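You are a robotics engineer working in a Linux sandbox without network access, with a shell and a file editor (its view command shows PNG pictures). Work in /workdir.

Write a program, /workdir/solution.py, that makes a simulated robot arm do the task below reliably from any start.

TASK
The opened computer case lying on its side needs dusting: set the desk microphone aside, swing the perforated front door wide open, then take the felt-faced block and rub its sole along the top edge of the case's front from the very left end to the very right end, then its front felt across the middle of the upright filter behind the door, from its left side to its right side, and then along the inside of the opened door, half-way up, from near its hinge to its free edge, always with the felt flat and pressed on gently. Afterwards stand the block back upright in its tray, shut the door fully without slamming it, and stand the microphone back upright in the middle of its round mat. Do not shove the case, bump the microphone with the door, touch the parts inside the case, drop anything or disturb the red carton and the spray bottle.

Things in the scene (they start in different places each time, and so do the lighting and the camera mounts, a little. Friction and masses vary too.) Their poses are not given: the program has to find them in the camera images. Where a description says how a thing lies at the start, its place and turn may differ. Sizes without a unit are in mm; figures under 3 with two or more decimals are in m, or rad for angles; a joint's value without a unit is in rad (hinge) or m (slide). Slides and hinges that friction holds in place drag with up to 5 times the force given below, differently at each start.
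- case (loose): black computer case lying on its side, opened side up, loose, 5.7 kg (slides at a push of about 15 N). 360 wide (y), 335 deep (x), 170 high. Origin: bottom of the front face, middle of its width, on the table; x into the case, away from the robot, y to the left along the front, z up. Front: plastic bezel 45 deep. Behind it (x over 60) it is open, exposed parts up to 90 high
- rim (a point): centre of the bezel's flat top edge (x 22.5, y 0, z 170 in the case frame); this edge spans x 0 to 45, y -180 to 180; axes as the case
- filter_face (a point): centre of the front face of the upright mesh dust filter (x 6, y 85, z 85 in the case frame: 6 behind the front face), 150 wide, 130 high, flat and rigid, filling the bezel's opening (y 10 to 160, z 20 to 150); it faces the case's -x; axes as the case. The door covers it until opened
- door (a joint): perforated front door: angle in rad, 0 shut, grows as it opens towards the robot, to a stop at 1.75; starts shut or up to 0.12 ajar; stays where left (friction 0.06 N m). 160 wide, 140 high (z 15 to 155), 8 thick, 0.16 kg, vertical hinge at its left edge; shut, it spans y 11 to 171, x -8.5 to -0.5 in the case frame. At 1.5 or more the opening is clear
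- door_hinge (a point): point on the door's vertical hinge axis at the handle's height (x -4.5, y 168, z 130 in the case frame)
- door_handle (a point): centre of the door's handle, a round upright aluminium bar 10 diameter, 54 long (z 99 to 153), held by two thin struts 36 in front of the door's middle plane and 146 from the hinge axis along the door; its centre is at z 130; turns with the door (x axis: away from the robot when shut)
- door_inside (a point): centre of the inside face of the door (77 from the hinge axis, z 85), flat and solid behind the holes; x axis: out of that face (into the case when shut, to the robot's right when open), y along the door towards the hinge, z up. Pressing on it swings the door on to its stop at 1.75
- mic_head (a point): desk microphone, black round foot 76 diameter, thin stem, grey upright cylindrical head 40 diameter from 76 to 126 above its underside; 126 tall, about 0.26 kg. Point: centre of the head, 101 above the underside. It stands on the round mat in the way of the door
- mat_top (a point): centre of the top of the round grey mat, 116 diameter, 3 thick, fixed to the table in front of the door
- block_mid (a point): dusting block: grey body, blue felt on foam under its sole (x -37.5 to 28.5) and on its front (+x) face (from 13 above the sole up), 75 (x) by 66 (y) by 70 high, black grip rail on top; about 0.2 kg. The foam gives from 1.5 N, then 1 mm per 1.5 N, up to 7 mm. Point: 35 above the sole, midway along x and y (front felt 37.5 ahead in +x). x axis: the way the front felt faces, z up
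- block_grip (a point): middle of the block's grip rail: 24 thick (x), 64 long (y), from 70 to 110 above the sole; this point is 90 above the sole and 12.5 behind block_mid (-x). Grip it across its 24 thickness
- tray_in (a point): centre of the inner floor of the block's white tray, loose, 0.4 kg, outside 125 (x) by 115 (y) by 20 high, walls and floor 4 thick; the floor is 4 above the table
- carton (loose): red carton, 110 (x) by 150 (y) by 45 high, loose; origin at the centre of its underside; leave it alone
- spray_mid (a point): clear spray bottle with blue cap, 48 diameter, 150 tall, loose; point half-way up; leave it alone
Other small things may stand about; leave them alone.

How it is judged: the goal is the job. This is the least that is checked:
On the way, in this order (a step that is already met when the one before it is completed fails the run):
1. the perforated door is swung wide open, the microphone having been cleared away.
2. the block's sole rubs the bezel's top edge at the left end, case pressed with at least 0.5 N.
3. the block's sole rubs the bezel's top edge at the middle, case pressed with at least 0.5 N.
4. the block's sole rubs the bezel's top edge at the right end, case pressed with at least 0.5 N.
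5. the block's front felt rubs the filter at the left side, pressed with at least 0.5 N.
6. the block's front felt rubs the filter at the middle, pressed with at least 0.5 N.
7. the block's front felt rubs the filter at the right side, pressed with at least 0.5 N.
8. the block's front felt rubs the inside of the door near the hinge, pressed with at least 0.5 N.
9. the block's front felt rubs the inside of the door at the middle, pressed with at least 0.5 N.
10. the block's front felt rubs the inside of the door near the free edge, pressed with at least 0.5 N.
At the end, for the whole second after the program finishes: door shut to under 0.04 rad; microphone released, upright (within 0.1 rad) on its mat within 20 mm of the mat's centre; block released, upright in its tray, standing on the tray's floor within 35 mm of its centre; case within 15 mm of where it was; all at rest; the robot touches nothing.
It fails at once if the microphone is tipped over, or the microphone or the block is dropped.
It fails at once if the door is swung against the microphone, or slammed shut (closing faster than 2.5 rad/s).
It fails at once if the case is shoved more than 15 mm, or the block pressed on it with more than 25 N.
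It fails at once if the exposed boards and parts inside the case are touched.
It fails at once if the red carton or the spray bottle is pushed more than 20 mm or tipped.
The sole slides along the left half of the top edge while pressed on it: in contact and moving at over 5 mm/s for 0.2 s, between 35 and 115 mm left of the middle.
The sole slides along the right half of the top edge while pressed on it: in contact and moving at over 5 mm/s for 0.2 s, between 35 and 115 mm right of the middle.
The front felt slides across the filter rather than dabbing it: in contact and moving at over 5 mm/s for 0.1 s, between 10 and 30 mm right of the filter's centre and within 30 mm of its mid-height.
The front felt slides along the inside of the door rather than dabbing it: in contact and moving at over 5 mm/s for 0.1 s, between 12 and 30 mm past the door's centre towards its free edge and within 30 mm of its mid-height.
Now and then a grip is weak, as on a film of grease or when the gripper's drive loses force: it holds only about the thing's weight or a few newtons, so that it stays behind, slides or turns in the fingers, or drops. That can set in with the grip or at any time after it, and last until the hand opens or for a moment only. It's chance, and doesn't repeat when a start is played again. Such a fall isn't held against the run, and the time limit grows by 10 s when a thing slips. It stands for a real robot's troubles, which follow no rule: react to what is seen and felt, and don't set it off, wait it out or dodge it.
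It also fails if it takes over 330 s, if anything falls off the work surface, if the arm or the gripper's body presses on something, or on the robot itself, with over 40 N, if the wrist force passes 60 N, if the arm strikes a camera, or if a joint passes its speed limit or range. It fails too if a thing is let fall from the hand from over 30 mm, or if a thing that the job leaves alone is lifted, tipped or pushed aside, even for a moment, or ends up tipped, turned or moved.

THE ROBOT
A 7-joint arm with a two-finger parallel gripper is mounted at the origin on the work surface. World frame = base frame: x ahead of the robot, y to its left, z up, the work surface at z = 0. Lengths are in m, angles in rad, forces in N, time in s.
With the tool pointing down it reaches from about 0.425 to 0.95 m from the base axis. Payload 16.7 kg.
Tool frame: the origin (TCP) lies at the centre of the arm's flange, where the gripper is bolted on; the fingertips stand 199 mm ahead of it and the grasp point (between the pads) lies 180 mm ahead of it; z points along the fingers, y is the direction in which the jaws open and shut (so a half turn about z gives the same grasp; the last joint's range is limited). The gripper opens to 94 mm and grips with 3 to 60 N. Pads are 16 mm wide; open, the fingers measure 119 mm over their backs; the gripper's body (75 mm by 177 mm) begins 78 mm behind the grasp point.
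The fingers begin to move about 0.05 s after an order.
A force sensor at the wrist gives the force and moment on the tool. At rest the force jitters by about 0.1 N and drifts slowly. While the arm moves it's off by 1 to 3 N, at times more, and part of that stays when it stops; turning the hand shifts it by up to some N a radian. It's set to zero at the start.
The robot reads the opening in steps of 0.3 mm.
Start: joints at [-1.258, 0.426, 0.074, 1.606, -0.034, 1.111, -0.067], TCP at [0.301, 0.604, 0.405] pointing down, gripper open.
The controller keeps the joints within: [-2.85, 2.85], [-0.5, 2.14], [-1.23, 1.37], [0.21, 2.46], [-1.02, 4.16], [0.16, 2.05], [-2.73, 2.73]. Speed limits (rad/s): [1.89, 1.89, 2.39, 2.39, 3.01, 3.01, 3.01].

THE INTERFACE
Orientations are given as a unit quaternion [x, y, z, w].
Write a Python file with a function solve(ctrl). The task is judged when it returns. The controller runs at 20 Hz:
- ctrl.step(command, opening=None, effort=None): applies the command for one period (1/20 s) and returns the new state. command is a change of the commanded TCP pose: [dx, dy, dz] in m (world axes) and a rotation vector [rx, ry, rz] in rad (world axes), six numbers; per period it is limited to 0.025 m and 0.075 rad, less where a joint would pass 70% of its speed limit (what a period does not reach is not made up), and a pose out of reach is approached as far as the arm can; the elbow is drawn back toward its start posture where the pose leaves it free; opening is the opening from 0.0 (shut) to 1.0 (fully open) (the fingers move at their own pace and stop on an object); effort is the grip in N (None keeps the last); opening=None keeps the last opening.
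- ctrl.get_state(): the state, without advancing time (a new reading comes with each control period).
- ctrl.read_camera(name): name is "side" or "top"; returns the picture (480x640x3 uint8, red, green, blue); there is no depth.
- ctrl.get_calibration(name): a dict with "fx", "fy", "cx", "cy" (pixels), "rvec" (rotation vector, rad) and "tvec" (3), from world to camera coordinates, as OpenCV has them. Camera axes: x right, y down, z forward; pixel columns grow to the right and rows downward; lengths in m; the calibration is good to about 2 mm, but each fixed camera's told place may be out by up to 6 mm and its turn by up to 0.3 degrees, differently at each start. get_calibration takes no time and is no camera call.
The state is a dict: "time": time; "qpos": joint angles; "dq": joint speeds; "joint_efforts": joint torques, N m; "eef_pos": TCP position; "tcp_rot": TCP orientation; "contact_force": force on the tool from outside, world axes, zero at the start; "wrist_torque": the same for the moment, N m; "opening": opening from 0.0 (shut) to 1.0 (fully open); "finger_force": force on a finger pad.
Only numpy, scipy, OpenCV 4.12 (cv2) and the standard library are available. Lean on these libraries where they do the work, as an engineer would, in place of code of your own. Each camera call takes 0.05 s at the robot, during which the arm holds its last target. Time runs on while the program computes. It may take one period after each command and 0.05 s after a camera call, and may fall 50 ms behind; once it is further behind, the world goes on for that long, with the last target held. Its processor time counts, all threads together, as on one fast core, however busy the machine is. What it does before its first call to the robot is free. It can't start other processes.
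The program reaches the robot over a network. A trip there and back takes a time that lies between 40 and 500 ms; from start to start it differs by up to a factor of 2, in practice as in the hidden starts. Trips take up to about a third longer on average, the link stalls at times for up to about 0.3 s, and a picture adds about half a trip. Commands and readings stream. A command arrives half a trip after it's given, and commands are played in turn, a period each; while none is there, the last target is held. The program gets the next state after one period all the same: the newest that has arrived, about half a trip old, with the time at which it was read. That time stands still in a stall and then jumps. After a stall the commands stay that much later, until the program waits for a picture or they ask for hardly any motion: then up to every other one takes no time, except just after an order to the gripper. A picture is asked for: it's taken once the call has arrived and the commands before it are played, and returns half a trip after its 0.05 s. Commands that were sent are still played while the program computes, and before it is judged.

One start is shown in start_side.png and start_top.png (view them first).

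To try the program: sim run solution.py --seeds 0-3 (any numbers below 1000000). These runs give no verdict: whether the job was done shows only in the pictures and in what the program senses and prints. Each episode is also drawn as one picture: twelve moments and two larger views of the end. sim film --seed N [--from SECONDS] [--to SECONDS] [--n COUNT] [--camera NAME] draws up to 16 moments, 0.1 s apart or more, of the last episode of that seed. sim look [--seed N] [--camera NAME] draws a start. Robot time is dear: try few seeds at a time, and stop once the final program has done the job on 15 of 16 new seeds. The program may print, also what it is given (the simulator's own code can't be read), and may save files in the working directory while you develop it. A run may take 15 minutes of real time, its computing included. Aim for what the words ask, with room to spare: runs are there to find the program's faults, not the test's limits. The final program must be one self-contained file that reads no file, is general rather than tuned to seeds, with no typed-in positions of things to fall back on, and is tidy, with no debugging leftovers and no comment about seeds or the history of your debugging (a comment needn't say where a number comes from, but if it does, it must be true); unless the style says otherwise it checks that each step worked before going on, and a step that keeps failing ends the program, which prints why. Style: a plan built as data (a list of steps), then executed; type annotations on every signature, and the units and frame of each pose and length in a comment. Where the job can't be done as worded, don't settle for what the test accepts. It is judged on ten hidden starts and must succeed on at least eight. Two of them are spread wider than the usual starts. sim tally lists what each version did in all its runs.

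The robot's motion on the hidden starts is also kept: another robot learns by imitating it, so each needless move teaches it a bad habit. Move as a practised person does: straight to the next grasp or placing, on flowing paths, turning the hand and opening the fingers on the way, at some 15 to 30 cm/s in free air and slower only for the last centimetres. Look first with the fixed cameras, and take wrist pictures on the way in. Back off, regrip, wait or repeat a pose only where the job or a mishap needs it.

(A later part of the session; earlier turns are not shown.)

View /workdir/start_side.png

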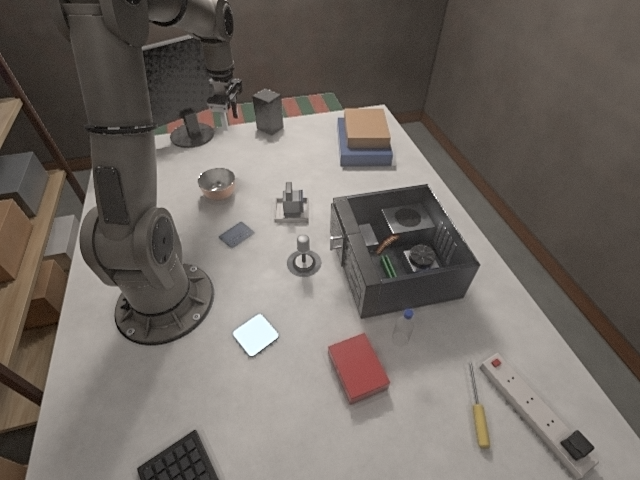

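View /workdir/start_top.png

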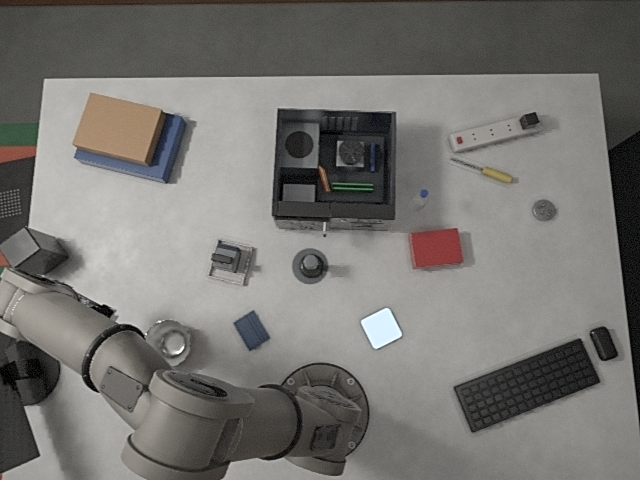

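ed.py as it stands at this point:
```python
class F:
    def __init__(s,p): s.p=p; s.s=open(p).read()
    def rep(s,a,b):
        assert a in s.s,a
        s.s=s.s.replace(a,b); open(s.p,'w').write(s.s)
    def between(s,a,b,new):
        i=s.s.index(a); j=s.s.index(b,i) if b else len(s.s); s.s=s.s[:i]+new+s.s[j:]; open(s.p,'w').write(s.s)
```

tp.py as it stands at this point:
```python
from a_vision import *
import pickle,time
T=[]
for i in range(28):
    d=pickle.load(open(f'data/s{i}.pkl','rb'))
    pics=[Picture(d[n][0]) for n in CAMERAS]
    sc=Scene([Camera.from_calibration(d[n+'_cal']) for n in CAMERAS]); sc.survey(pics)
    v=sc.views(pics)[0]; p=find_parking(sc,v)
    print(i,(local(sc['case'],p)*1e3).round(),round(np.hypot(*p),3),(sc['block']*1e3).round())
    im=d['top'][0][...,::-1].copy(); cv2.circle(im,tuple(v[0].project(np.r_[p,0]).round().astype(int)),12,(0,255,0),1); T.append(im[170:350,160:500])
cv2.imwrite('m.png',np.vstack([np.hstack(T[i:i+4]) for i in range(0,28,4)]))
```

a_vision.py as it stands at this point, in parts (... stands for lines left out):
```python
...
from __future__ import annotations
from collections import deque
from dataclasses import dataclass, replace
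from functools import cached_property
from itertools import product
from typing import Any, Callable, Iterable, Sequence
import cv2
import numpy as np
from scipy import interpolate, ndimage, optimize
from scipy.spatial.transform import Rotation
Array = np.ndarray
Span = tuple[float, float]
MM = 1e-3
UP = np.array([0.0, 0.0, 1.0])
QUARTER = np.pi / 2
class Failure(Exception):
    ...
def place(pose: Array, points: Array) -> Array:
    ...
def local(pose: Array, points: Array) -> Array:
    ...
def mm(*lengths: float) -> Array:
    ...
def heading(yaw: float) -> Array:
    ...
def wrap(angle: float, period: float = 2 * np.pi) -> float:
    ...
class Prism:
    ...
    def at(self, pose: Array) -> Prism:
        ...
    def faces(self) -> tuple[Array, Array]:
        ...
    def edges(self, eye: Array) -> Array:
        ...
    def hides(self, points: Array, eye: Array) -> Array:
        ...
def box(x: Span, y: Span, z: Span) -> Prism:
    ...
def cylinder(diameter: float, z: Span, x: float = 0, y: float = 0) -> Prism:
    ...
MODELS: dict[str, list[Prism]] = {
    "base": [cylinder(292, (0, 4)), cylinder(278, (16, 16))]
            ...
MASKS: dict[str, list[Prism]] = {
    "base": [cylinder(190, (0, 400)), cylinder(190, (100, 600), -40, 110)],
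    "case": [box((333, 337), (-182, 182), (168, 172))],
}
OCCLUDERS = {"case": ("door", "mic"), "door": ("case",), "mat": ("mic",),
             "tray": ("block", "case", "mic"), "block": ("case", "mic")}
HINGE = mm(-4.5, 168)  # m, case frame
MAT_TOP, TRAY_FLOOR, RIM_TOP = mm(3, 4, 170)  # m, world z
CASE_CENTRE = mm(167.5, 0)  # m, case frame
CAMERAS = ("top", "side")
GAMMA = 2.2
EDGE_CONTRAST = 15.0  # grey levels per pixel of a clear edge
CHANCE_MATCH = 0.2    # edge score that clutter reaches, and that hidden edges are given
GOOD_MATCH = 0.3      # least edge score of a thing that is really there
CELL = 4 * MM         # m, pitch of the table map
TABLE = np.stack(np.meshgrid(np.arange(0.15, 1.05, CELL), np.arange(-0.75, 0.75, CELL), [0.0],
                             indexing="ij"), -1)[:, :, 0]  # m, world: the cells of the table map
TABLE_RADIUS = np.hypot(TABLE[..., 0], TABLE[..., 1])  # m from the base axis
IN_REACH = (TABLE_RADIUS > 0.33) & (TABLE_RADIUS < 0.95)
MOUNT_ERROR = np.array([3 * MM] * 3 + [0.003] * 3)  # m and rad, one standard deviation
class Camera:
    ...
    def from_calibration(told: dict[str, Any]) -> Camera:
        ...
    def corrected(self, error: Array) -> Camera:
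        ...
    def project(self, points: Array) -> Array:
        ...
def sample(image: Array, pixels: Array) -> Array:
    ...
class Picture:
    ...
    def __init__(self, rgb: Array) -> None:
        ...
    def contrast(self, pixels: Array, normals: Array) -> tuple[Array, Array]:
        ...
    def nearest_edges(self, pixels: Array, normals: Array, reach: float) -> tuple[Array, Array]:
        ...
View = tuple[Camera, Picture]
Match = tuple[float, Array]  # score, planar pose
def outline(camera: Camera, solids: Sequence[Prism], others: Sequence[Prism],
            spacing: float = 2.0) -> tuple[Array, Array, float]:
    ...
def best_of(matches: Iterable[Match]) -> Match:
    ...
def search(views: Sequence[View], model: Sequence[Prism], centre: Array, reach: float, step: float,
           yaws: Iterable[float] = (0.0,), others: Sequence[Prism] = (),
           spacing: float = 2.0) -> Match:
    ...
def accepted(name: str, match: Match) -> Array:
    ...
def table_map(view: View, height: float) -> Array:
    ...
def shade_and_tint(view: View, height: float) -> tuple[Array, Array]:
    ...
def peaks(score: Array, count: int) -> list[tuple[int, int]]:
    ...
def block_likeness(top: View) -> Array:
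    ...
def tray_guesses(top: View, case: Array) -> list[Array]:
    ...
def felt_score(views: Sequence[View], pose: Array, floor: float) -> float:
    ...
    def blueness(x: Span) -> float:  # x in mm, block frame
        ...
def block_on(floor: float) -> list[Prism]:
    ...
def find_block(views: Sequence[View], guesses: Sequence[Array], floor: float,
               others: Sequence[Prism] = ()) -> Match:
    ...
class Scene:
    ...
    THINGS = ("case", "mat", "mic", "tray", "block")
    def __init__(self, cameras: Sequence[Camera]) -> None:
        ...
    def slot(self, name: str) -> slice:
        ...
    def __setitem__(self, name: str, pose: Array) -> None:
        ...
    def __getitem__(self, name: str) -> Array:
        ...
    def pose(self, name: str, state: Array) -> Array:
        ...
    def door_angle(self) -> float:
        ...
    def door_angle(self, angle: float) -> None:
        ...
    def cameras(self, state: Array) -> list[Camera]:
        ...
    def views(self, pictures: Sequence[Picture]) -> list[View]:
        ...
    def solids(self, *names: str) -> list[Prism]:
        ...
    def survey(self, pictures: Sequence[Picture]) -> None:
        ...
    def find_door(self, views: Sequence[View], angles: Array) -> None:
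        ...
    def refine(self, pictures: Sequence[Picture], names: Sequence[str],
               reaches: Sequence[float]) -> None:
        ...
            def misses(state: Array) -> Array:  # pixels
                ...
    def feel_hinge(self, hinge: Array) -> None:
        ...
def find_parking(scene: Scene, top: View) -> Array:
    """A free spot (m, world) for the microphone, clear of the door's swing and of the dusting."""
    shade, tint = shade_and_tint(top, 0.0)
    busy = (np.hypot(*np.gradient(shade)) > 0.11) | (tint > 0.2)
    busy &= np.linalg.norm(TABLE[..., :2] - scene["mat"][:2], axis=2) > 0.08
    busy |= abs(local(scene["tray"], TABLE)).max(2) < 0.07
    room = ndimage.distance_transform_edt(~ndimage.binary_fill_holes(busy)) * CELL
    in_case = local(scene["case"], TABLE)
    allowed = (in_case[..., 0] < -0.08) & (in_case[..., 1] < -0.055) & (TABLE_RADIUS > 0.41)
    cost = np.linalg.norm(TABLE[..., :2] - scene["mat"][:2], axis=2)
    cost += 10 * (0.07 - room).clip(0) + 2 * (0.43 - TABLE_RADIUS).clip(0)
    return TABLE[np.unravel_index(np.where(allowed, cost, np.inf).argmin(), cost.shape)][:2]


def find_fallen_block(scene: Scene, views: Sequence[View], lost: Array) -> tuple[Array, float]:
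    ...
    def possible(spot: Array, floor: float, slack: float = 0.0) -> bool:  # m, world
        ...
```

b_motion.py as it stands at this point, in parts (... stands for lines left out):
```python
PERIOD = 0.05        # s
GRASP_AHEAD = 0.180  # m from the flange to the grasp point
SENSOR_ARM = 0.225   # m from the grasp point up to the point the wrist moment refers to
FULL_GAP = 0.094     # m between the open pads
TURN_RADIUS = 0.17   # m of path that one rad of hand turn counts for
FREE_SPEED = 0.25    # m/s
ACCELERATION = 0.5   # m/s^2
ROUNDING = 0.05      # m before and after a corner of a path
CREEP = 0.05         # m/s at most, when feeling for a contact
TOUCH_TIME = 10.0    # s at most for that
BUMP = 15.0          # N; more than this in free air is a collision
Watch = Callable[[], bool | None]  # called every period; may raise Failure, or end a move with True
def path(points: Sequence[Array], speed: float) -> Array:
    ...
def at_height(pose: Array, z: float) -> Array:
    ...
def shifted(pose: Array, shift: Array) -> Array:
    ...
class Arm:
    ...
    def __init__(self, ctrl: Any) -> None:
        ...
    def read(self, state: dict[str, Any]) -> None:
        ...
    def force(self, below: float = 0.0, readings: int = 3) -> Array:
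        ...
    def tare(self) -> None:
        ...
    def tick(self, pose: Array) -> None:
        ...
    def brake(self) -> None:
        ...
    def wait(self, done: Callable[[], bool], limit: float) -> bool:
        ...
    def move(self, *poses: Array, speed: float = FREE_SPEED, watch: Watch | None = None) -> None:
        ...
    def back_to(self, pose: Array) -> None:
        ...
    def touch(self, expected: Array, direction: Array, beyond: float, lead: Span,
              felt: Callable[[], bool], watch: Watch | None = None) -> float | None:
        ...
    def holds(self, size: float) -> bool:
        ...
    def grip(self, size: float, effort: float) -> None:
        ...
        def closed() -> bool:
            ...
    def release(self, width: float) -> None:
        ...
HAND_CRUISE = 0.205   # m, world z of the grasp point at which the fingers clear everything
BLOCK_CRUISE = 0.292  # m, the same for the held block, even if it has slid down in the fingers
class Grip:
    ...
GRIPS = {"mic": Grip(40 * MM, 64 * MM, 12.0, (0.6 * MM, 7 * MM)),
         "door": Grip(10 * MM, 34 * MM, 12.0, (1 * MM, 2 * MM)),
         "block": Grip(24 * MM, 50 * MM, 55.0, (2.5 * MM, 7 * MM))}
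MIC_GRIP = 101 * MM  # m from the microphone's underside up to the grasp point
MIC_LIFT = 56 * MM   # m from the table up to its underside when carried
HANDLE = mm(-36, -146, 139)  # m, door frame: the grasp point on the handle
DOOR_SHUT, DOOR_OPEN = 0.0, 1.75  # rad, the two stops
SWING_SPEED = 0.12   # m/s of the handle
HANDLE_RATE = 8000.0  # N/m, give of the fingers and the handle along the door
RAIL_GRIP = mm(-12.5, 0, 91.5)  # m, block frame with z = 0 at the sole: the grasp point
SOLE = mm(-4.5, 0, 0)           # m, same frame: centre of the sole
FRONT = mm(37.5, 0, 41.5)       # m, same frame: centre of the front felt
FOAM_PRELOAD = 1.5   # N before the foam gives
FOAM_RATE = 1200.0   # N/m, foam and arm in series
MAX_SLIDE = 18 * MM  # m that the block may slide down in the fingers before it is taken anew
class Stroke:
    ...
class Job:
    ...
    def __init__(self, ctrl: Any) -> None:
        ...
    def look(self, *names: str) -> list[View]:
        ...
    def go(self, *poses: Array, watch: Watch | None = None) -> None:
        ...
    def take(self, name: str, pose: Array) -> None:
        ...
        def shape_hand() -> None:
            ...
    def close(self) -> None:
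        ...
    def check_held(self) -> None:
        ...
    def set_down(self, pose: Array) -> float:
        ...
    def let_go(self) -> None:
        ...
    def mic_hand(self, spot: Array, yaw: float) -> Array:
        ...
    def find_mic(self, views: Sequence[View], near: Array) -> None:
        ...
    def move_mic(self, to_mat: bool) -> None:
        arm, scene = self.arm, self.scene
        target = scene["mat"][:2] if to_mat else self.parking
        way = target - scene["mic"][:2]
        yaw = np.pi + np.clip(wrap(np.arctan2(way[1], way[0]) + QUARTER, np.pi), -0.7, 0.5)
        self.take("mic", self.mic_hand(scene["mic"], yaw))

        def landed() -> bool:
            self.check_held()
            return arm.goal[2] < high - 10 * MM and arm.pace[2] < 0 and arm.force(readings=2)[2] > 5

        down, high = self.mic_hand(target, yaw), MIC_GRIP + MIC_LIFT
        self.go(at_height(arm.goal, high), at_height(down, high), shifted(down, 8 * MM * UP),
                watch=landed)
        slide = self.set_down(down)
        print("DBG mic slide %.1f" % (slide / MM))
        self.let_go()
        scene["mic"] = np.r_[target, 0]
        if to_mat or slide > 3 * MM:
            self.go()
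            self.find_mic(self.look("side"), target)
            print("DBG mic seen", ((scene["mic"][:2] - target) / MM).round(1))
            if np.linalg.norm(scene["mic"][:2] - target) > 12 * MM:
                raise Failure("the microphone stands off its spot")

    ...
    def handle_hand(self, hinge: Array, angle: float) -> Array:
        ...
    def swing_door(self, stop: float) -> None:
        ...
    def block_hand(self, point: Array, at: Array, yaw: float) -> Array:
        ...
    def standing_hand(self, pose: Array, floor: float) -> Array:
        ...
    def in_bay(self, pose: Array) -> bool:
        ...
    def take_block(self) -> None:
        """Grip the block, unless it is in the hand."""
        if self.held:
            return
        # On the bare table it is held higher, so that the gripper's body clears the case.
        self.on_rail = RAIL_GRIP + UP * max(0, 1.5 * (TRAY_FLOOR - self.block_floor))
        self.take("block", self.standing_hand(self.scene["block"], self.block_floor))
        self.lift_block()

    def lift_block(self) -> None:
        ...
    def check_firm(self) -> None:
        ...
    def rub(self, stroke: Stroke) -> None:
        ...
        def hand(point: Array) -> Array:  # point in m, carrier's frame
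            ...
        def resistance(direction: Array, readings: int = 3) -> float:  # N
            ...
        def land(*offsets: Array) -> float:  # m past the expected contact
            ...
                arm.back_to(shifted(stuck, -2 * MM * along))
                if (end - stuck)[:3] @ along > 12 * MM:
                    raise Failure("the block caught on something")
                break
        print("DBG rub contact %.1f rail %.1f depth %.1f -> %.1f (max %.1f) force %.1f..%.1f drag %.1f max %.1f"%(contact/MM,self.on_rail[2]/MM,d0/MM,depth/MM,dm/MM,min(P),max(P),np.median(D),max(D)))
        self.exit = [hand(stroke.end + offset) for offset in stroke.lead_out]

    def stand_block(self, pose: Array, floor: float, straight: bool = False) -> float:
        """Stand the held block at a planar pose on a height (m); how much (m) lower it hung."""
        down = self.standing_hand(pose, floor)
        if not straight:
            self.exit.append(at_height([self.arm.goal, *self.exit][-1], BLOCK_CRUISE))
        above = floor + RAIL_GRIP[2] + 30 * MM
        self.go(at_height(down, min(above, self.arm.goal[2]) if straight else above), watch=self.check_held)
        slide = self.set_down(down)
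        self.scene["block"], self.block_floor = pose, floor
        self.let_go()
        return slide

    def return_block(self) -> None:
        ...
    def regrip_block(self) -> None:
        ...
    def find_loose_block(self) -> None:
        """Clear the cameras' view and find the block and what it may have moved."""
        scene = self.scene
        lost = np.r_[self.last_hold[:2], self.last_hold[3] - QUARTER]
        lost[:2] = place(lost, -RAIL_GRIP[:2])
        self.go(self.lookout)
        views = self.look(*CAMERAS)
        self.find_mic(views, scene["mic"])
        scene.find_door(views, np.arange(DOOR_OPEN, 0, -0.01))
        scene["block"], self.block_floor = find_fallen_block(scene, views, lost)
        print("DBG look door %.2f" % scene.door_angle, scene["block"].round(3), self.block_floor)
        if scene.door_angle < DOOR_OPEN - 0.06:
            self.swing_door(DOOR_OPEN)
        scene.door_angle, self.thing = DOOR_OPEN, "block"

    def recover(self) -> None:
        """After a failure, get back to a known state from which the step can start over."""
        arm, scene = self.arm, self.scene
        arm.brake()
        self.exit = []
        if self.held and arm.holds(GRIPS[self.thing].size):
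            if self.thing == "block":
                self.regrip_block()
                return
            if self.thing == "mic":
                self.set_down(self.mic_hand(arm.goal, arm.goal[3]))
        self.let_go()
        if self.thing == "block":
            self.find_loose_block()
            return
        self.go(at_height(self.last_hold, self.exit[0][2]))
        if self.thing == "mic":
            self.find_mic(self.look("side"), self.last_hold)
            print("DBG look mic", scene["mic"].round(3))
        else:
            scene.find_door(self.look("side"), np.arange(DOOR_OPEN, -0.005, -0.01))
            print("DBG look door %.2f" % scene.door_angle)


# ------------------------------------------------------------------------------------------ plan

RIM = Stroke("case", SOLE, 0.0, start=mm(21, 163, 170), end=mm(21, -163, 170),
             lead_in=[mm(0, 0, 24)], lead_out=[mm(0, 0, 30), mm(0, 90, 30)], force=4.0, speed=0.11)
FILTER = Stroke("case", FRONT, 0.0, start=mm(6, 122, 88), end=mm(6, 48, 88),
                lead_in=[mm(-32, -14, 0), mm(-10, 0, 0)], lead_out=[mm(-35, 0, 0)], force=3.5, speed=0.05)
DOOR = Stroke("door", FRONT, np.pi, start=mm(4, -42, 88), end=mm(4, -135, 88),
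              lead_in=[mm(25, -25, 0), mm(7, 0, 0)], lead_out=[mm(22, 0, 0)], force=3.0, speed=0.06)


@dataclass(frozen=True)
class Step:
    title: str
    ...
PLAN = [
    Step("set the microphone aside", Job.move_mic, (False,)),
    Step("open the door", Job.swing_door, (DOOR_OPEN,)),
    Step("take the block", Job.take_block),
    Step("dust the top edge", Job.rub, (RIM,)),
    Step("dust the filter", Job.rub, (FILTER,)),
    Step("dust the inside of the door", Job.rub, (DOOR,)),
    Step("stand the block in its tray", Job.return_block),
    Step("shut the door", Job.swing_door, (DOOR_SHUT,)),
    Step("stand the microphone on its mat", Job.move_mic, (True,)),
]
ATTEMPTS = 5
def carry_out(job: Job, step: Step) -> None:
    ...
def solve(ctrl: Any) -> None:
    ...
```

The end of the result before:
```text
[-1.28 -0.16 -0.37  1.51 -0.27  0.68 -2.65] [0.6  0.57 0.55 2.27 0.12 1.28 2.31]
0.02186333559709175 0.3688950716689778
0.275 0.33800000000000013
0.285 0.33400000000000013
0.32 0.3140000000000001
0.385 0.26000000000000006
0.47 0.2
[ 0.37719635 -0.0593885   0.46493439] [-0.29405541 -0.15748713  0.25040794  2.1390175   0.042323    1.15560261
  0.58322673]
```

```bash
cd /workdir; python3 - <<'E'
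from ed import F
v=F('a_vision.py')
v.between('''    allowed = (in_case[..., 0] < -0.08)''','    return TABLE[np.unravel','''    allowed = (in_case[..., 0] < -0.08) & (in_case[..., 1] < -0.055) & (TABLE_RADIUS > 0.39)
    level = local(scene["case"], scene["mat"][:2])[0]
    cost = (abs(from_mat - 0.165) + abs(in_case[..., 0] - level) / 2  # well aside, level with the mat
            + 10 * (0.07 - room).clip(0) + 2 * (0.425 - TABLE_RADIUS).clip(0))
''')
v.rep('''    busy &= np.linalg.norm(TABLE[..., :2] - scene["mat"][:2], axis=2) > 0.08
''','''    from_mat = np.linalg.norm(TABLE[..., :2] - scene["mat"][:2], axis=2)
    busy &= from_mat > 0.08
''')
m=F('b_motion.py')
m.between('''        if scene.door_angle < DOOR_OPEN - 0.06:''','\n    def recover','''        if scene.door_angle > DOOR_OPEN - 0.06:
            scene.door_angle = DOOR_OPEN
''')
m.rep('''            return
        # On the bare''','''            return
        if self.scene.door_angle != DOOR_OPEN:  # a falling block has knocked it
            self.swing_door(DOOR_OPEN)
        # On the bare''')
m.between("    def stand_block(","        down = self.standing_hand(pose, floor)",'''    def stand_block(self, pose: Array, floor: float, straight: bool = False,
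                    slide_limit: float = np.inf) -> None:
        """Stand the held block at a planar pose on a floor (m, world z), straight or from above.

        It is not let go if it lands more than slide_limit (m) higher than expected.
        """
''')
m.between('''        slide = self.set_down(down)
        self.scene["block"]''',"\n    # Mishaps",'''        if self.set_down(down) > slide_limit:
            raise Failure("the block landed too high")
        self.scene["block"], self.block_floor = pose, floor
        self.let_go()

    def return_block(self) -> None:
        self.take_block()
        self.stand_block(self.scene["tray"], TRAY_FLOOR, slide_limit=13 * MM)  # its wall is 16 mm high
''')
m.rep("mm(6, 122, 88), end=mm(6, 48, 88)","mm(6, 123, 88), end=mm(6, 47, 88)");m.rep("mm(4, -42, 88)","mm(4, -38, 88)");m.rep("[mm(25, -25, 0)","[mm(25, -28, 0)")
E
cat > mk.sh <<'E'
cat a_vision.py b_motion.py | grep -v 'DBG\|P=\[\];D=\|P.append' > solution.py
E
bash mk.sh; sed -n '/^def find_parking/,$p' solution.py; awk 'length>104{print FILENAME": "FNR": "length}' solution.py; OMP_NUM_THREADS=1 python3 tp.py | tr '\n' ';'
```

View /workdir/m.png

```text
def find_parking(scene: Scene, top: View) -> Array:
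    """A free spot (m, world) for the microphone, clear of the door's swing and of the dusting."""
    shade, tint = shade_and_tint(top, 0.0)
    busy = (np.hypot(*np.gradient(shade)) > 0.11) | (tint > 0.2)
    from_mat = np.linalg.norm(TABLE[..., :2] - scene["mat"][:2], axis=2)
    busy &= from_mat > 0.08
    busy |= abs(local(scene["tray"], TABLE)).max(2) < 0.07
    room = ndimage.distance_transform_edt(~ndimage.binary_fill_holes(busy)) * CELL
    in_case = local(scene["case"], TABLE)
    allowed = (in_case[..., 0] < -0.08) & (in_case[..., 1] < -0.055) & (TABLE_RADIUS > 0.39)
    level = local(scene["case"], scene["mat"][:2])[0]
    cost = (abs(from_mat - 0.165) + abs(in_case[..., 0] - level) / 2  # well aside, level with the mat
            + 10 * (0.07 - room).clip(0) + 2 * (0.425 - TABLE_RADIUS).clip(0))
    return TABLE[np.unravel_index(np.where(allowed, cost, np.inf).argmin(), cost.shape)][:2]


def find_fallen_block(scene: Scene, views: Sequence[View], lost: Array) -> tuple[Array, float]:
    """Planar pose and floor (m, world z) of the upright block, which was lost at a planar pose."""
    others = scene.solids("case", "door", "mic")

    def possible(spot: Array, floor: float, slack: float = 0.0) -> bool:  # m, world
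        x, y = local(scene["case"], spot[:2])
        across, along = local(scene["door"], spot[:2])
        if floor == RIM_TOP:
            return -slack < x < 0.045 + slack and abs(y) < 0.18 + slack
        in_case = x > slack - 0.025 and abs(y) < 0.205 - slack
        return not in_case and not (abs(across) < 0.03 - slack and -0.18 < along < 0)

    found = [(0.0, np.zeros(4))]
    for tiles, turn in (([0.0], 0.5), ([-0.1, 0.0, 0.1], np.pi)):  # m, rad: close by, then afar
        rough = [(*search(views, block_on(floor), lost[:2] + tile, 0.05, 5 * MM, [yaw], others, 4), floor)
                 for tile in product(tiles, tiles) for floor in (TRAY_FLOOR, RIM_TOP)
                 if possible(lost[:2] + tile, floor, 0.05)
                 for yaw in lost[2] + np.arange(-turn, turn + 0.01, 0.25)]
        rough = sorted((match for match in rough if possible(*match[1:])), key=lambda match: -match[0])
        for _, guess, floor in rough[:8]:
            score, pose = search(views, block_on(floor), guess, 6 * MM, 2 * MM,
                                 guess[2] + np.linspace(-0.12, 0.12, 5), others)
            found.append((score + felt_score(views, pose, floor), np.r_[pose, floor]))
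        if best_of(found)[0] > 1.45 * GOOD_MATCH:
            break
    *rough, floor = accepted("upright block", best_of(found))
    _, pose = search(views, block_on(floor), np.array(rough), 3 * MM, MM,
                     wrap(rough[2]) + np.linspace(-0.06, 0.06, 5), others)
    _, scene["tray"] = search(views, MODELS["tray"], scene["tray"], 20 * MM, 2 * MM,
                              scene["tray"][2] + np.linspace(-0.15, 0.15, 7), others)
    in_tray = abs(local(scene["tray"], pose[:2])).max() < 26 * MM
    return pose, floor if in_tray or floor == RIM_TOP else 0.0


# ---------------------------------------------------------------------------------------- motion

PERIOD = 0.05        # s
GRASP_AHEAD = 0.180  # m from the flange to the grasp point
SENSOR_ARM = 0.225   # m from the grasp point up to the point the wrist moment refers to
FULL_GAP = 0.094     # m between the open pads
TURN_RADIUS = 0.17   # m of path that one rad of hand turn counts for
FREE_SPEED = 0.25    # m/s
ACCELERATION = 0.5   # m/s^2
ROUNDING = 0.05      # m before and after a corner of a path
CREEP = 0.05         # m/s at most, when feeling for a contact
TOUCH_TIME = 10.0    # s at most for that
BUMP = 15.0          # N; more than this in free air is a collision

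Watch = Callable[[], bool | None]  # called every period; may raise Failure, or end a move with True


def path(points: Sequence[Array], speed: float) -> Array:
    """Hand poses, one per period, through hand poses with rounded corners, at a speed (m/s)."""
    scale = np.array([1, 1, 1, TURN_RADIUS])
    corners = np.array(points) * scale
    corners = corners[np.r_[True, np.linalg.norm(np.diff(corners, axis=0), axis=1) > 1e-5]]
    if len(corners) < 2:
        return corners / scale
    knots, t = [corners[0]], np.linspace(0, 1, 15)[:, None]
    for before, corner, after in zip(corners, corners[1:], corners[2:]):
        enter, leave = (corner + (end - corner) * min(0.49, ROUNDING / np.linalg.norm(end - corner))
                        for end in (before, after))
        knots.extend((1 - t) ** 2 * enter + 2 * t * (1 - t) * corner + t ** 2 * leave)
    knots.append(corners[-1])
    run = np.r_[0, np.cumsum(np.linalg.norm(np.diff(knots, axis=0), axis=1))]
    curve = interpolate.make_interp_spline(run, knots, k=1)
    s = np.linspace(0, run[-1], int(np.clip(run[-1] / MM, 9, 400)))
    bend = np.linalg.norm(np.gradient(np.gradient(curve(s), s, axis=0), s, axis=0), axis=1)
    limit = np.minimum(speed ** 2, 1.5 * ACCELERATION / (ndimage.uniform_filter1d(bend, 5) + 1e-3))
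    limit = np.minimum(limit, (0.02 + 5 * (s[-1] - s)) ** 2)  # gentle last centimetres
    limit[[0, -1]] = 0
    pace = np.sqrt((limit + 2 * ACCELERATION * abs(s[:, None] - s)).min(1))
    time = np.r_[0, np.cumsum(2 * np.diff(s) / (pace[1:] + pace[:-1]))]
    ticks = np.linspace(0, time[-1], int(np.ceil(time[-1] / PERIOD)) + 1)[1:]
    return curve(np.interp(ticks, time, s)) / scale


def at_height(pose: Array, z: float) -> Array:
    """A hand pose moved to height z (m, world)."""
    return np.r_[pose[:2], z, pose[3]]


def shifted(pose: Array, shift: Array) -> Array:
    """A hand pose moved by shift (m, world)."""
    return pose + np.r_[shift, 0]


class Arm:
    """The robot, commanded by hand poses."""

    def __init__(self, ctrl: Any) -> None:
        self.ctrl = ctrl
        self.width, self.effort = FULL_GAP, 10.0  # m and N, as ordered
        self.loads: deque[Array] = deque(maxlen=21)  # level moments (N m) and upward force (N)
        self.zero = np.zeros(3)
        self.weak = 0  # readings in a row with less finger force than ordered
        self.time = -1.0
        self.read(ctrl.step(np.zeros(6)))
        self.goal = self.pose.copy()  # hand pose, as commanded
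        self.pace = np.zeros(4)       # its change in the last period

    def read(self, state: dict[str, Any]) -> None:
        axes = Rotation.from_quat(state["tcp_rot"]).as_matrix()
        yaw = wrap(np.arctan2(axes[1, 0], axes[0, 0]) - QUARTER) + QUARTER
        self.pose = np.r_[state["eef_pos"] + GRASP_AHEAD * axes[:, 2], yaw]  # hand pose, as measured
        self.gap = state["opening"] * FULL_GAP  # m
        self.fresh, self.time = state["time"] > self.time, state["time"]
        if self.fresh:
            moment = state["wrist_torque"]
            self.loads.append(np.array([-moment[1], moment[0], state["contact_force"][2]]))
            self.weak = self.weak + 1 if state["finger_force"] < 0.9 * self.effort else 0

    def force(self, below: float = 0.0, readings: int = 3) -> Array:
        """Force (world) since the last tare(), acting a length (m) below the grasp point.

        Its level part comes from the wrist moment, which is far quieter than the force reading.
        """
        lever = SENSOR_ARM + below
        return (np.median(list(self.loads)[-readings:], 0) - self.zero) / [lever, lever, 1]

    def tare(self) -> None:
        """Zero the load: the moments shift with the yaw, the noisy upward force needs a long look."""
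        loads = np.array(self.loads)
        self.zero = np.r_[np.median(loads[-3:, :2], 0), np.median(loads[:, 2])]

    def tick(self, pose: Array) -> None:
        """Command a hand pose for one period."""
        self.pace, self.goal = pose - self.goal, pose.copy()
        self.read(self.ctrl.step(np.insert(self.pace, 3, [0, 0]), self.width / FULL_GAP, self.effort))

    def brake(self) -> None:
        """Come to a stop without a jolt."""
        for share in (0.75, 0.67, 0.5, 0.0):
            self.tick(self.goal + share * self.pace)

    def wait(self, done: Callable[[], bool], limit: float) -> bool:
        """Hold the pose until done(), for at most limit seconds."""
        for _ in range(round(limit / PERIOD)):
            if done():
                return True
            self.tick(self.goal)
        return done()

    def move(self, *poses: Array, speed: float = FREE_SPEED, watch: Watch | None = None) -> None:
        """Travel through hand poses in free air, until the readings show the hand at the last."""
        for pose in path([self.goal, *poses], speed):
            self.tick(pose)
            if watch and watch():
                self.back_to(self.pose)
                return
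            if np.linalg.norm(self.force(readings=5)) > BUMP:
                self.back_to(self.pose)
                raise Failure("the hand bumped into something")
        if not self.wait(lambda: np.linalg.norm(self.pose - self.goal) < 3 * MM, 2.0):
            self.goal = self.pose.copy()
            raise Failure("the arm did not reach its pose")

    def back_to(self, pose: Array) -> None:
        """Undo the commands that went beyond a hand pose."""
        for step in path([self.goal, pose], FREE_SPEED):
            self.tick(step)

    def touch(self, expected: Array, direction: Array, beyond: float, lead: Span,
              felt: Callable[[], bool], watch: Watch | None = None) -> float | None:
        """Creep along a direction (world) towards the hand pose at which contact is expected.

        Returns how far (m) past that pose felt() set in, or None if it had not by beyond (m).
        The command leads the measured pose by at most lead[0] (m) at the expected contact and
        lead[1] far from it, so a slow or stalled link cannot drive the hand in deep.
        """
        readings, contact = 0, 0.0
        for _ in range(round(TOUCH_TIME / PERIOD)):
            reached = (self.pose - expected)[:3] @ direction
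            sent = (self.goal - expected)[:3] @ direction
            if watch:
                watch()
            if felt():
                contact = contact if readings else reached
                readings += self.fresh or not readings
                if readings == 3:
                    return contact
                self.tick(self.goal)
            elif reached > beyond:
                break
            else:
                readings = 0
                slack = reached + np.clip(lead[0] - 0.6 * reached, *lead) - sent
                self.tick(shifted(self.goal, direction * np.clip(slack / 2, 0, CREEP * PERIOD)))
        return None

    def holds(self, size: float) -> bool:
        """Whether something of a size (m) still keeps the fingers apart."""
        return self.gap > size - 3.5 * MM

    def grip(self, size: float, effort: float) -> None:
        """Close with an effort (N) on something of a size (m)."""
        self.width, self.effort = 0.0, effort
        gaps: deque[float] = deque(maxlen=3)

        def closed() -> bool:
            if self.fresh:
                gaps.append(self.gap)
            return len(gaps) == 3 and np.ptp(gaps) < 0.4 * MM and self.gap < size + 3 * MM

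        if not (self.wait(closed, 2.5) and self.holds(size)):
            raise Failure(f"the fingers closed to {self.gap / MM:.0f} mm, not {size / MM:.0f} mm")
        self.weak = 0

    def release(self, width: float) -> None:
        """Open towards a width (m) until the pads are clear."""
        self.width = max(width, min(self.gap + 12 * MM, FULL_GAP))
        clear = min(self.gap + 8 * MM, self.width - MM)
        if not self.wait(lambda: self.gap > clear, 2.0):
            raise Failure("the fingers did not open")


# ------------------------------------------------------------------------------------------- job

HAND_CRUISE = 0.205   # m, world z of the grasp point at which the fingers clear everything
BLOCK_CRUISE = 0.292  # m, the same for the held block, even if it has slid down in the fingers


@dataclass(frozen=True)
class Grip:
    size: float    # m between the closed pads
    width: float   # m between the pads on the way in and out
    effort: float  # N
    lead: Span     # m, see Arm.touch(), for feeling with the thing held


GRIPS = {"mic": Grip(40 * MM, 64 * MM, 12.0, (0.6 * MM, 7 * MM)),
         "door": Grip(10 * MM, 34 * MM, 12.0, (1 * MM, 2 * MM)),
         "block": Grip(24 * MM, 50 * MM, 55.0, (2.5 * MM, 7 * MM))}

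MIC_GRIP = 101 * MM  # m from the microphone's underside up to the grasp point
MIC_LIFT = 56 * MM   # m from the table up to its underside when carried

HANDLE = mm(-36, -146, 139)  # m, door frame: the grasp point on the handle
DOOR_SHUT, DOOR_OPEN = 0.0, 1.75  # rad, the two stops
SWING_SPEED = 0.12   # m/s of the handle
HANDLE_RATE = 8000.0  # N/m, give of the fingers and the handle along the door

RAIL_GRIP = mm(-12.5, 0, 91.5)  # m, block frame with z = 0 at the sole: the grasp point
SOLE = mm(-4.5, 0, 0)           # m, same frame: centre of the sole
FRONT = mm(37.5, 0, 41.5)       # m, same frame: centre of the front felt
FOAM_PRELOAD = 1.5   # N before the foam gives
FOAM_RATE = 1200.0   # N/m, foam and arm in series
MAX_SLIDE = 18 * MM  # m that the block may slide down in the fingers before it is taken anew


@dataclass(frozen=True)
class Stroke:
    """One pass of a felt over a surface; points and offsets in m, in the frame of the carrier."""
    carrier: str    # the thing that has the surface
    felt: Array     # SOLE or FRONT
    facing: float   # rad, yaw of the block in the carrier's frame
    start: Array    # where the felt's centre lands
    end: Array      # where it stops
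    lead_in: Sequence[Array]  # offsets from start, passed on the way in
    lead_out: Sequence[Array]  # offsets from end, passed on the way out
    force: float    # N
    speed: float    # m/s


class Job:
    """The skills that the plan is made of."""

    def __init__(self, ctrl: Any) -> None:
        self.ctrl = ctrl
        self.scene = Scene([Camera.from_calibration(ctrl.get_calibration(name)) for name in CAMERAS])
        pictures = [Picture(rgb) for rgb in [ctrl.read_camera(name) for name in CAMERAS]]
        self.scene.survey(pictures)
        self.parking = find_parking(self.scene, self.scene.views(pictures)[0])  # m, world
        self.arm = Arm(ctrl)
        self.lookout = self.arm.goal  # hand pose that hides nothing
        self.exit: list[Array] = []   # hand poses by which the next move has to leave
        self.thing = "mic"            # the thing last reached for
        self.last_hold = self.lookout  # hand pose at which it was last held, or meant to be
        self.held = False             # whether the fingers have been closed on it
        self.block_floor = TRAY_FLOOR  # m, world z of what the block stands on
        self.on_rail = RAIL_GRIP.copy()  # m, block frame: where the hand really holds the block
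        self.rubbed = False           # whether the block has been rubbed since it was gripped
< truncated lines 299-369 >
...lf.take("mic", self.mic_hand(scene["mic"], yaw))

        def landed() -> bool:
            self.check_held()
            return arm.goal[2] < high - 10 * MM and arm.pace[2] < 0 and arm.force(readings=2)[2] > 5

        down, high = self.mic_hand(target, yaw), MIC_GRIP + MIC_LIFT
        self.go(at_height(arm.goal, high), at_height(down, high), shifted(down, 8 * MM * UP),
                watch=landed)
        slide = self.set_down(down)
        self.let_go()
        scene["mic"] = np.r_[target, 0]
        if to_mat or slide > 3 * MM:
            self.go()
            self.find_mic(self.look("side"), target)
            if np.linalg.norm(scene["mic"][:2] - target) > 12 * MM:
                raise Failure("the microphone stands off its spot")

    # Door

    def handle_hand(self, hinge: Array, angle: float) -> Array:
        """Hand pose on the handle for a hinge position (m, world) and door angle (rad)."""
        yaw = self.scene["case"][2] - angle
        return np.r_[place(np.r_[hinge, yaw], HANDLE), yaw + np.pi]

    def swing_door(self, stop: float) -> None:
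        """Swing the door on to a stop (rad), finding the hinge from the pull along the door."""
        arm, scene = self.arm, self.scene
        hinge, radius = scene["door"][:2], abs(HANDLE[1])
        sense = 1 if stop == DOOR_OPEN else -1
        self.take("door", self.handle_hand(hinge, scene.door_angle))
        nearly = sense * max(sense * stop - 0.012, sense * scene.door_angle)
        arc = path([np.r_[angle * radius, 0, 0, 0] for angle in (scene.door_angle, nearly)], SWING_SPEED)
        doubt, rise = np.eye(2) * (2 * MM) ** 2, 0.0  # m^2, the hinge's covariance; m
        for angle in arc[:, 0] / radius:
            self.check_held()
            if arm.fresh:
                along = heading(arm.pose[3] - QUARTER)[:2]
                force = arm.force(readings=2)
                miss = (arm.pose[:2] + force[:2] / HANDLE_RATE - hinge) @ along + radius
                doubt += np.eye(2) * (0.05 * MM) ** 2
                gain = doubt @ along / (along @ doubt @ along + (0.5 * MM) ** 2)
                hinge = hinge + gain * miss
                doubt -= np.outer(gain, along @ doubt)
                rise += force[2] * 0.006 * MM
            arm.tick(shifted(self.handle_hand(hinge, angle), rise * UP))

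        onward = sense * np.cross(np.r_[arm.goal[:2] - hinge, 0], UP)
        onward /= np.linalg.norm(onward)
        drag = max(0.0, -arm.force(readings=9) @ onward)
        contact = arm.touch(self.handle_hand(hinge, stop), onward, 12 * MM, GRIPS["door"].lead,
                            lambda: -arm.force(readings=2) @ onward > drag + 1.3, self.check_held)
        if contact is None:
            raise Failure("the door's stop was not felt")
        if abs(contact) < 1.8 * MM:  # else the handle has slid in the fingers and misled the estimate
            scene.feel_hinge(hinge)
        scene.door_angle = stop
        self.let_go()

    # Block

    def block_hand(self, point: Array, at: Array, yaw: float) -> Array:
        """Hand pose that puts a point (m, block frame) at a point (m, world), at a block yaw."""
        return np.r_[place(np.r_[at[:2], yaw], self.on_rail - point) + at[2] * UP, yaw + QUARTER]

    def standing_hand(self, pose: Array, floor: float) -> Array:
        """Hand pose on the block when that stands at a planar pose on a height (m, world)."""
        return self.block_hand(np.zeros(3), np.r_[pose[:2], floor], pose[2])

    def in_bay(self, pose: Array) -> bool:
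        """Whether a hand pose lies in the corner between the open door and the case's front."""
        x, y = local(self.scene["case"], pose[:2])
        return -0.2 < x < -0.02 and 0 < y < 0.16 and pose[2] < HAND_CRUISE

    def take_block(self) -> None:
        """Grip the block, unless it is in the hand."""
        if self.held:
            return
        if self.scene.door_angle != DOOR_OPEN:  # a falling block has knocked it
            self.swing_door(DOOR_OPEN)
        # On the bare table it is held higher, so that the gripper's body clears the case.
        self.on_rail = RAIL_GRIP + UP * max(0, 1.5 * (TRAY_FLOOR - self.block_floor))
        self.take("block", self.standing_hand(self.scene["block"], self.block_floor))
        self.lift_block()

    def lift_block(self) -> None:
        """Plan the way up for the block just gripped, clear of the door and the filter's frame."""
        pose, self.rubbed = self.arm.goal, False
        self.exit = [at_height(pose, BLOCK_CRUISE)]
        if self.in_bay(pose):
            away = np.r_[self.scene["mat"][:2] - pose[:2], 0]
            self.exit = [shifted(pose, 20 * MM * UP), shifted(pose, 40 * MM * UP + away / 2)]

    def check_firm(self) -> None:
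        self.check_held()
        if self.arm.weak > 5:
            raise Failure("the grip on the block has gone weak")

    def rub(self, stroke: Stroke) -> None:
        """Land a felt at the stroke's start and draw it to the end, pressing with a steady force."""
        self.take_block()
        arm, frame = self.arm, self.scene[stroke.carrier]
        yaw = frame[2] + stroke.facing
        into = -UP if stroke.felt is SOLE else heading(yaw)
        along = place(np.r_[0, 0, frame[2]], stroke.end - stroke.start)
        along /= np.linalg.norm(along)

        def hand(point: Array) -> Array:  # point in m, carrier's frame
            return self.block_hand(stroke.felt, place(frame, point), yaw)

        def resistance(direction: Array, readings: int = 3) -> float:  # N
            return -arm.force(self.on_rail[2] - stroke.felt[2], readings) @ direction

        def land(*offsets: Array) -> float:  # m past the expected contact
            self.go(*(hand(stroke.start + offset) for offset in offsets), watch=self.check_firm)
            arm.tare()
            least = 2.0 if stroke.felt is SOLE else 1.2  # N, clear of the noise
            contact = arm.touch(hand(stroke.start), into, 10 * MM, GRIPS["block"].lead,
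                                lambda: resistance(into, 2) > least, self.check_firm)
            if contact is None:
                raise Failure("the felt met nothing")
            return contact

        contact = land(*stroke.lead_in)
        while stroke is FILTER and contact < -3.5 * MM and self.on_rail[1] > -12 * MM:
            arm.back_to(hand(stroke.start + stroke.lead_in[-1]))  # it landed on the filter's frame
            self.on_rail[1] -= 5 * MM
            contact = land(stroke.lead_in[-1])
        if stroke.felt is SOLE:
            self.on_rail[2] += max(0.0, -contact)
            if self.on_rail[2] > RAIL_GRIP[2] + MAX_SLIDE:
                raise Failure("the block has slid far down in the fingers")
        elif contact < -8 * MM:
            raise Failure("the felt met something too early")

        start, end = hand(stroke.start), hand(stroke.end)
        depth = (arm.pose - start)[:3] @ into
        depth += (stroke.force - max(resistance(into, 2), FOAM_PRELOAD)) / FOAM_RATE
        self.rubbed, light, landing = True, 0, depth
        for pose in path([start, end], stroke.speed):
            arm.tick(shifted(pose, depth * into))
            self.check_firm()
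            if not arm.fresh:
                continue
            depth += (stroke.force - resistance(into)) / FOAM_RATE * PERIOD / 0.6
            light = light + 1 if resistance(into) < 1.0 else 0
            if arm.weak or (stroke.felt is SOLE and depth > landing + 1.8 * MM):
                raise Failure("the block has slipped in the fingers")
            if light > 3:
                raise Failure("the felt lost the surface")
            if resistance(along) > stroke.force + 1:
                stuck = arm.pose
                arm.back_to(shifted(stuck, -2 * MM * along))
                if (end - stuck)[:3] @ along > 12 * MM:
                    raise Failure("the block caught on something")
                break
        self.exit = [hand(stroke.end + offset) for offset in stroke.lead_out]

    def stand_block(self, pose: Array, floor: float, straight: bool = False,
                    slide_limit: float = np.inf) -> None:
        """Stand the held block at a planar pose on a floor (m, world z), straight or from above.

        It is not let go if it lands more than slide_limit (m) higher than expected.
        """
        down = self.standing_hand(pose, floor)
        if not straight:
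            self.exit.append(at_height([self.arm.goal, *self.exit][-1], BLOCK_CRUISE))
        above = floor + RAIL_GRIP[2] + 30 * MM
        self.go(at_height(down, min(above, self.arm.goal[2]) if straight else above), watch=self.check_held)
        if self.set_down(down) > slide_limit:
            raise Failure("the block landed too high")
        self.scene["block"], self.block_floor = pose, floor
        self.let_go()

    def return_block(self) -> None:
        self.take_block()
        self.stand_block(self.scene["tray"], TRAY_FLOOR, slide_limit=13 * MM)  # its wall is 16 mm high

    # Mishaps

    def regrip_block(self) -> None:
        """Stand the held block on the nearest safe spot and grip it anew."""
        arm, scene = self.arm, self.scene
        case, yaw = scene["case"], arm.goal[3] - QUARTER
        x, y = local(case, arm.goal[:2])
        if abs(x - 0.013) < 0.02 and abs(y) < 0.17 and abs(yaw - case[2]) < 0.1:
            spot = place(case, np.array([25 * MM, np.clip(y, -0.155, 0.155)]))
            self.stand_block(np.r_[spot, case[2]], RIM_TOP, straight=True)
        elif not self.rubbed and np.linalg.norm(arm.goal[:2] - scene["block"][:2]) < 0.1:
            self.stand_block(scene["block"], self.block_floor, straight=True)
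        else:
            self.stand_block(np.r_[scene["mat"][:2], np.clip(yaw, -0.3, QUARTER)], MAT_TOP,
                             straight=self.in_bay(arm.goal))
        if self.rubbed:  # it may have turned or slid along the rail
            _, seen = search(self.look("side"), block_on(self.block_floor), scene["block"], 32 * MM,
                             2 * MM, [scene["block"][2]], scene.solids("mic"))
            scene["block"] = np.r_[place(scene["block"], local(scene["block"], seen[:2]) * [0, 1]), seen[2]]
        self.on_rail, self.exit = RAIL_GRIP.copy(), []
        arm.move(self.standing_hand(scene["block"], self.block_floor))
        self.close()
        self.lift_block()

    def find_loose_block(self) -> None:
        """Clear the cameras' view and find the block and what it may have moved."""
        scene = self.scene
        lost = np.r_[self.last_hold[:2], self.last_hold[3] - QUARTER]
        lost[:2] = place(lost, -RAIL_GRIP[:2])
        self.go(self.lookout)
        views = self.look(*CAMERAS)
        self.find_mic(views, scene["mic"])
        scene.find_door(views, np.arange(DOOR_OPEN, 0, -0.01))
        scene["block"], self.block_floor = find_fallen_block(scene, views, lost)
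        if scene.door_angle > DOOR_OPEN - 0.06:
            scene.door_angle = DOOR_OPEN

    def recover(self) -> None:
        """After a failure, get back to a known state from which the step can start over."""
        arm, scene = self.arm, self.scene
        arm.brake()
        self.exit = []
        if self.held and arm.holds(GRIPS[self.thing].size):
            if self.thing == "block":
                self.regrip_block()
                return
            if self.thing == "mic":
                self.set_down(self.mic_hand(arm.goal, arm.goal[3]))
        self.let_go()
        if self.thing == "block":
            self.find_loose_block()
            return
        self.go(at_height(self.last_hold, self.exit[0][2]))
        if self.thing == "mic":
            self.find_mic(self.look("side"), self.last_hold)
        else:
            scene.find_door(self.look("side"), np.arange(DOOR_OPEN, -0.005, -0.01))


# ------------------------------------------------------------------------------------------ plan

RIM = Stroke("case", SOLE, 0.0, start=mm(21, 163, 170), end=mm(21, -163, 170),
             lead_in=[mm(0, 0, 24)], lead_out=[mm(0, 0, 30), mm(0, 90, 30)], force=4.0, speed=0.11)
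FILTER = Stroke("case", FRONT, 0.0, start=mm(6, 123, 88), end=mm(6, 47, 88),
                lead_in=[mm(-32, -14, 0), mm(-10, 0, 0)], lead_out=[mm(-35, 0, 0)], force=3.5, speed=0.05)
DOOR = Stroke("door", FRONT, np.pi, start=mm(4, -38, 88), end=mm(4, -135, 88),
              lead_in=[mm(25, -28, 0), mm(7, 0, 0)], lead_out=[mm(22, 0, 0)], force=3.0, speed=0.06)


@dataclass(frozen=True)
class Step:
    title: str
    skill: Callable[..., None]
    arguments: tuple[Any, ...] = ()


PLAN = [
    Step("set the microphone aside", Job.move_mic, (False,)),
    Step("open the door", Job.swing_door, (DOOR_OPEN,)),
    Step("take the block", Job.take_block),
    Step("dust the top edge", Job.rub, (RIM,)),
    Step("dust the filter", Job.rub, (FILTER,)),
    Step("dust the inside of the door", Job.rub, (DOOR,)),
    Step("stand the block in its tray", Job.return_block),
    Step("shut the door", Job.swing_door, (DOOR_SHUT,)),
    Step("stand the microphone on its mat", Job.move_mic, (True,)),
]
ATTEMPTS = 5


def carry_out(job: Job, step: Step) -> None:
    for attempt in range(ATTEMPTS):
        try:
            if attempt:
                job.recover()
            step.skill(job, *step.arguments)
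            return
        except Failure as failure:
            print(f"{step.title}: {failure}")
    raise Failure(f"could not {step.title} in {ATTEMPTS} attempts")


def solve(ctrl: Any) -> None:
    try:
        job = Job(ctrl)
        for step in PLAN:
            carry_out(job, step)
    except Failure as failure:
        print(f"Giving up: {failure}")
    else:
        print("Done.")
solution.py: 338: 111
solution.py: 435: 105
solution.py: 506: 106
solution.py: 876: 105
solution.py: 1012: 108
solution.py: 1040: 108
solution.py: 1086: 106
0 [-114.  -94.] 0.483 [ 452.  416. -254.];1 [-98. -85.] 0.426 [ 406. -489.  -27.];2 [-115. -109.] 0.482 [482. 502. 243.];3 [-118. -100.] 0.46 [ 430. -368.  326.];4 [-119.  -89.] 0.496 [ 413. -323.   61.];5 [-122. -102.] 0.496 [538. 356. -58.];6 [-115.  -94.] 0.486 [391. 468. 354.];7 [-110. -114.] 0.434 [ 357. -376. -175.];8 [-119. -102.] 0.47 [ 343. -297.  -14.];9 [-108.  -86.] 0.426 [403. 382. 394.];10 [-122.  -92.] 0.484 [ 428. -402.  311.];11 [-113.  -76.] 0.473 [ 405. -300.   51.];12 [-80. -87.] 0.423 [429. 519. 215.];13 [-113.  -96.] 0.487 [520. 378.  78.];14 [-118.  -89.] 0.428 [ 439. -333.  164.];15 [-124.  -91.] 0.428 [ 429. -437.  -80.];16 [-124.  -87.] 0.446 [392. 470. 405.];17 [-118. -101.] 0.446 [ 457. -412. -200.];18 [-115.  -96.] 0.454 [ 416. -421. -301.];19 [-115.  -87.] 0.464 [ 444. -464.  232.];20 [-122. -112.] 0.439 [457. 347. 513.];21 [-112. -101.] 0.5 [393. 305. 131.];22 [-112.  -86.] 0.497 [ 381. -389.  -92.];23 [-106. -110.] 0.425 [ 469.  442. -134.];24 [-95. -85.] 0.427 [ 405.  351. -271.];25 [-120.  -83.] 0.473 [ 382. -419. -373.];26 [-117.  -95.] 0.491 [ 448. -379.   73.];27 [-113. -118.] 0.482 [ 524.  300. -374.];
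```

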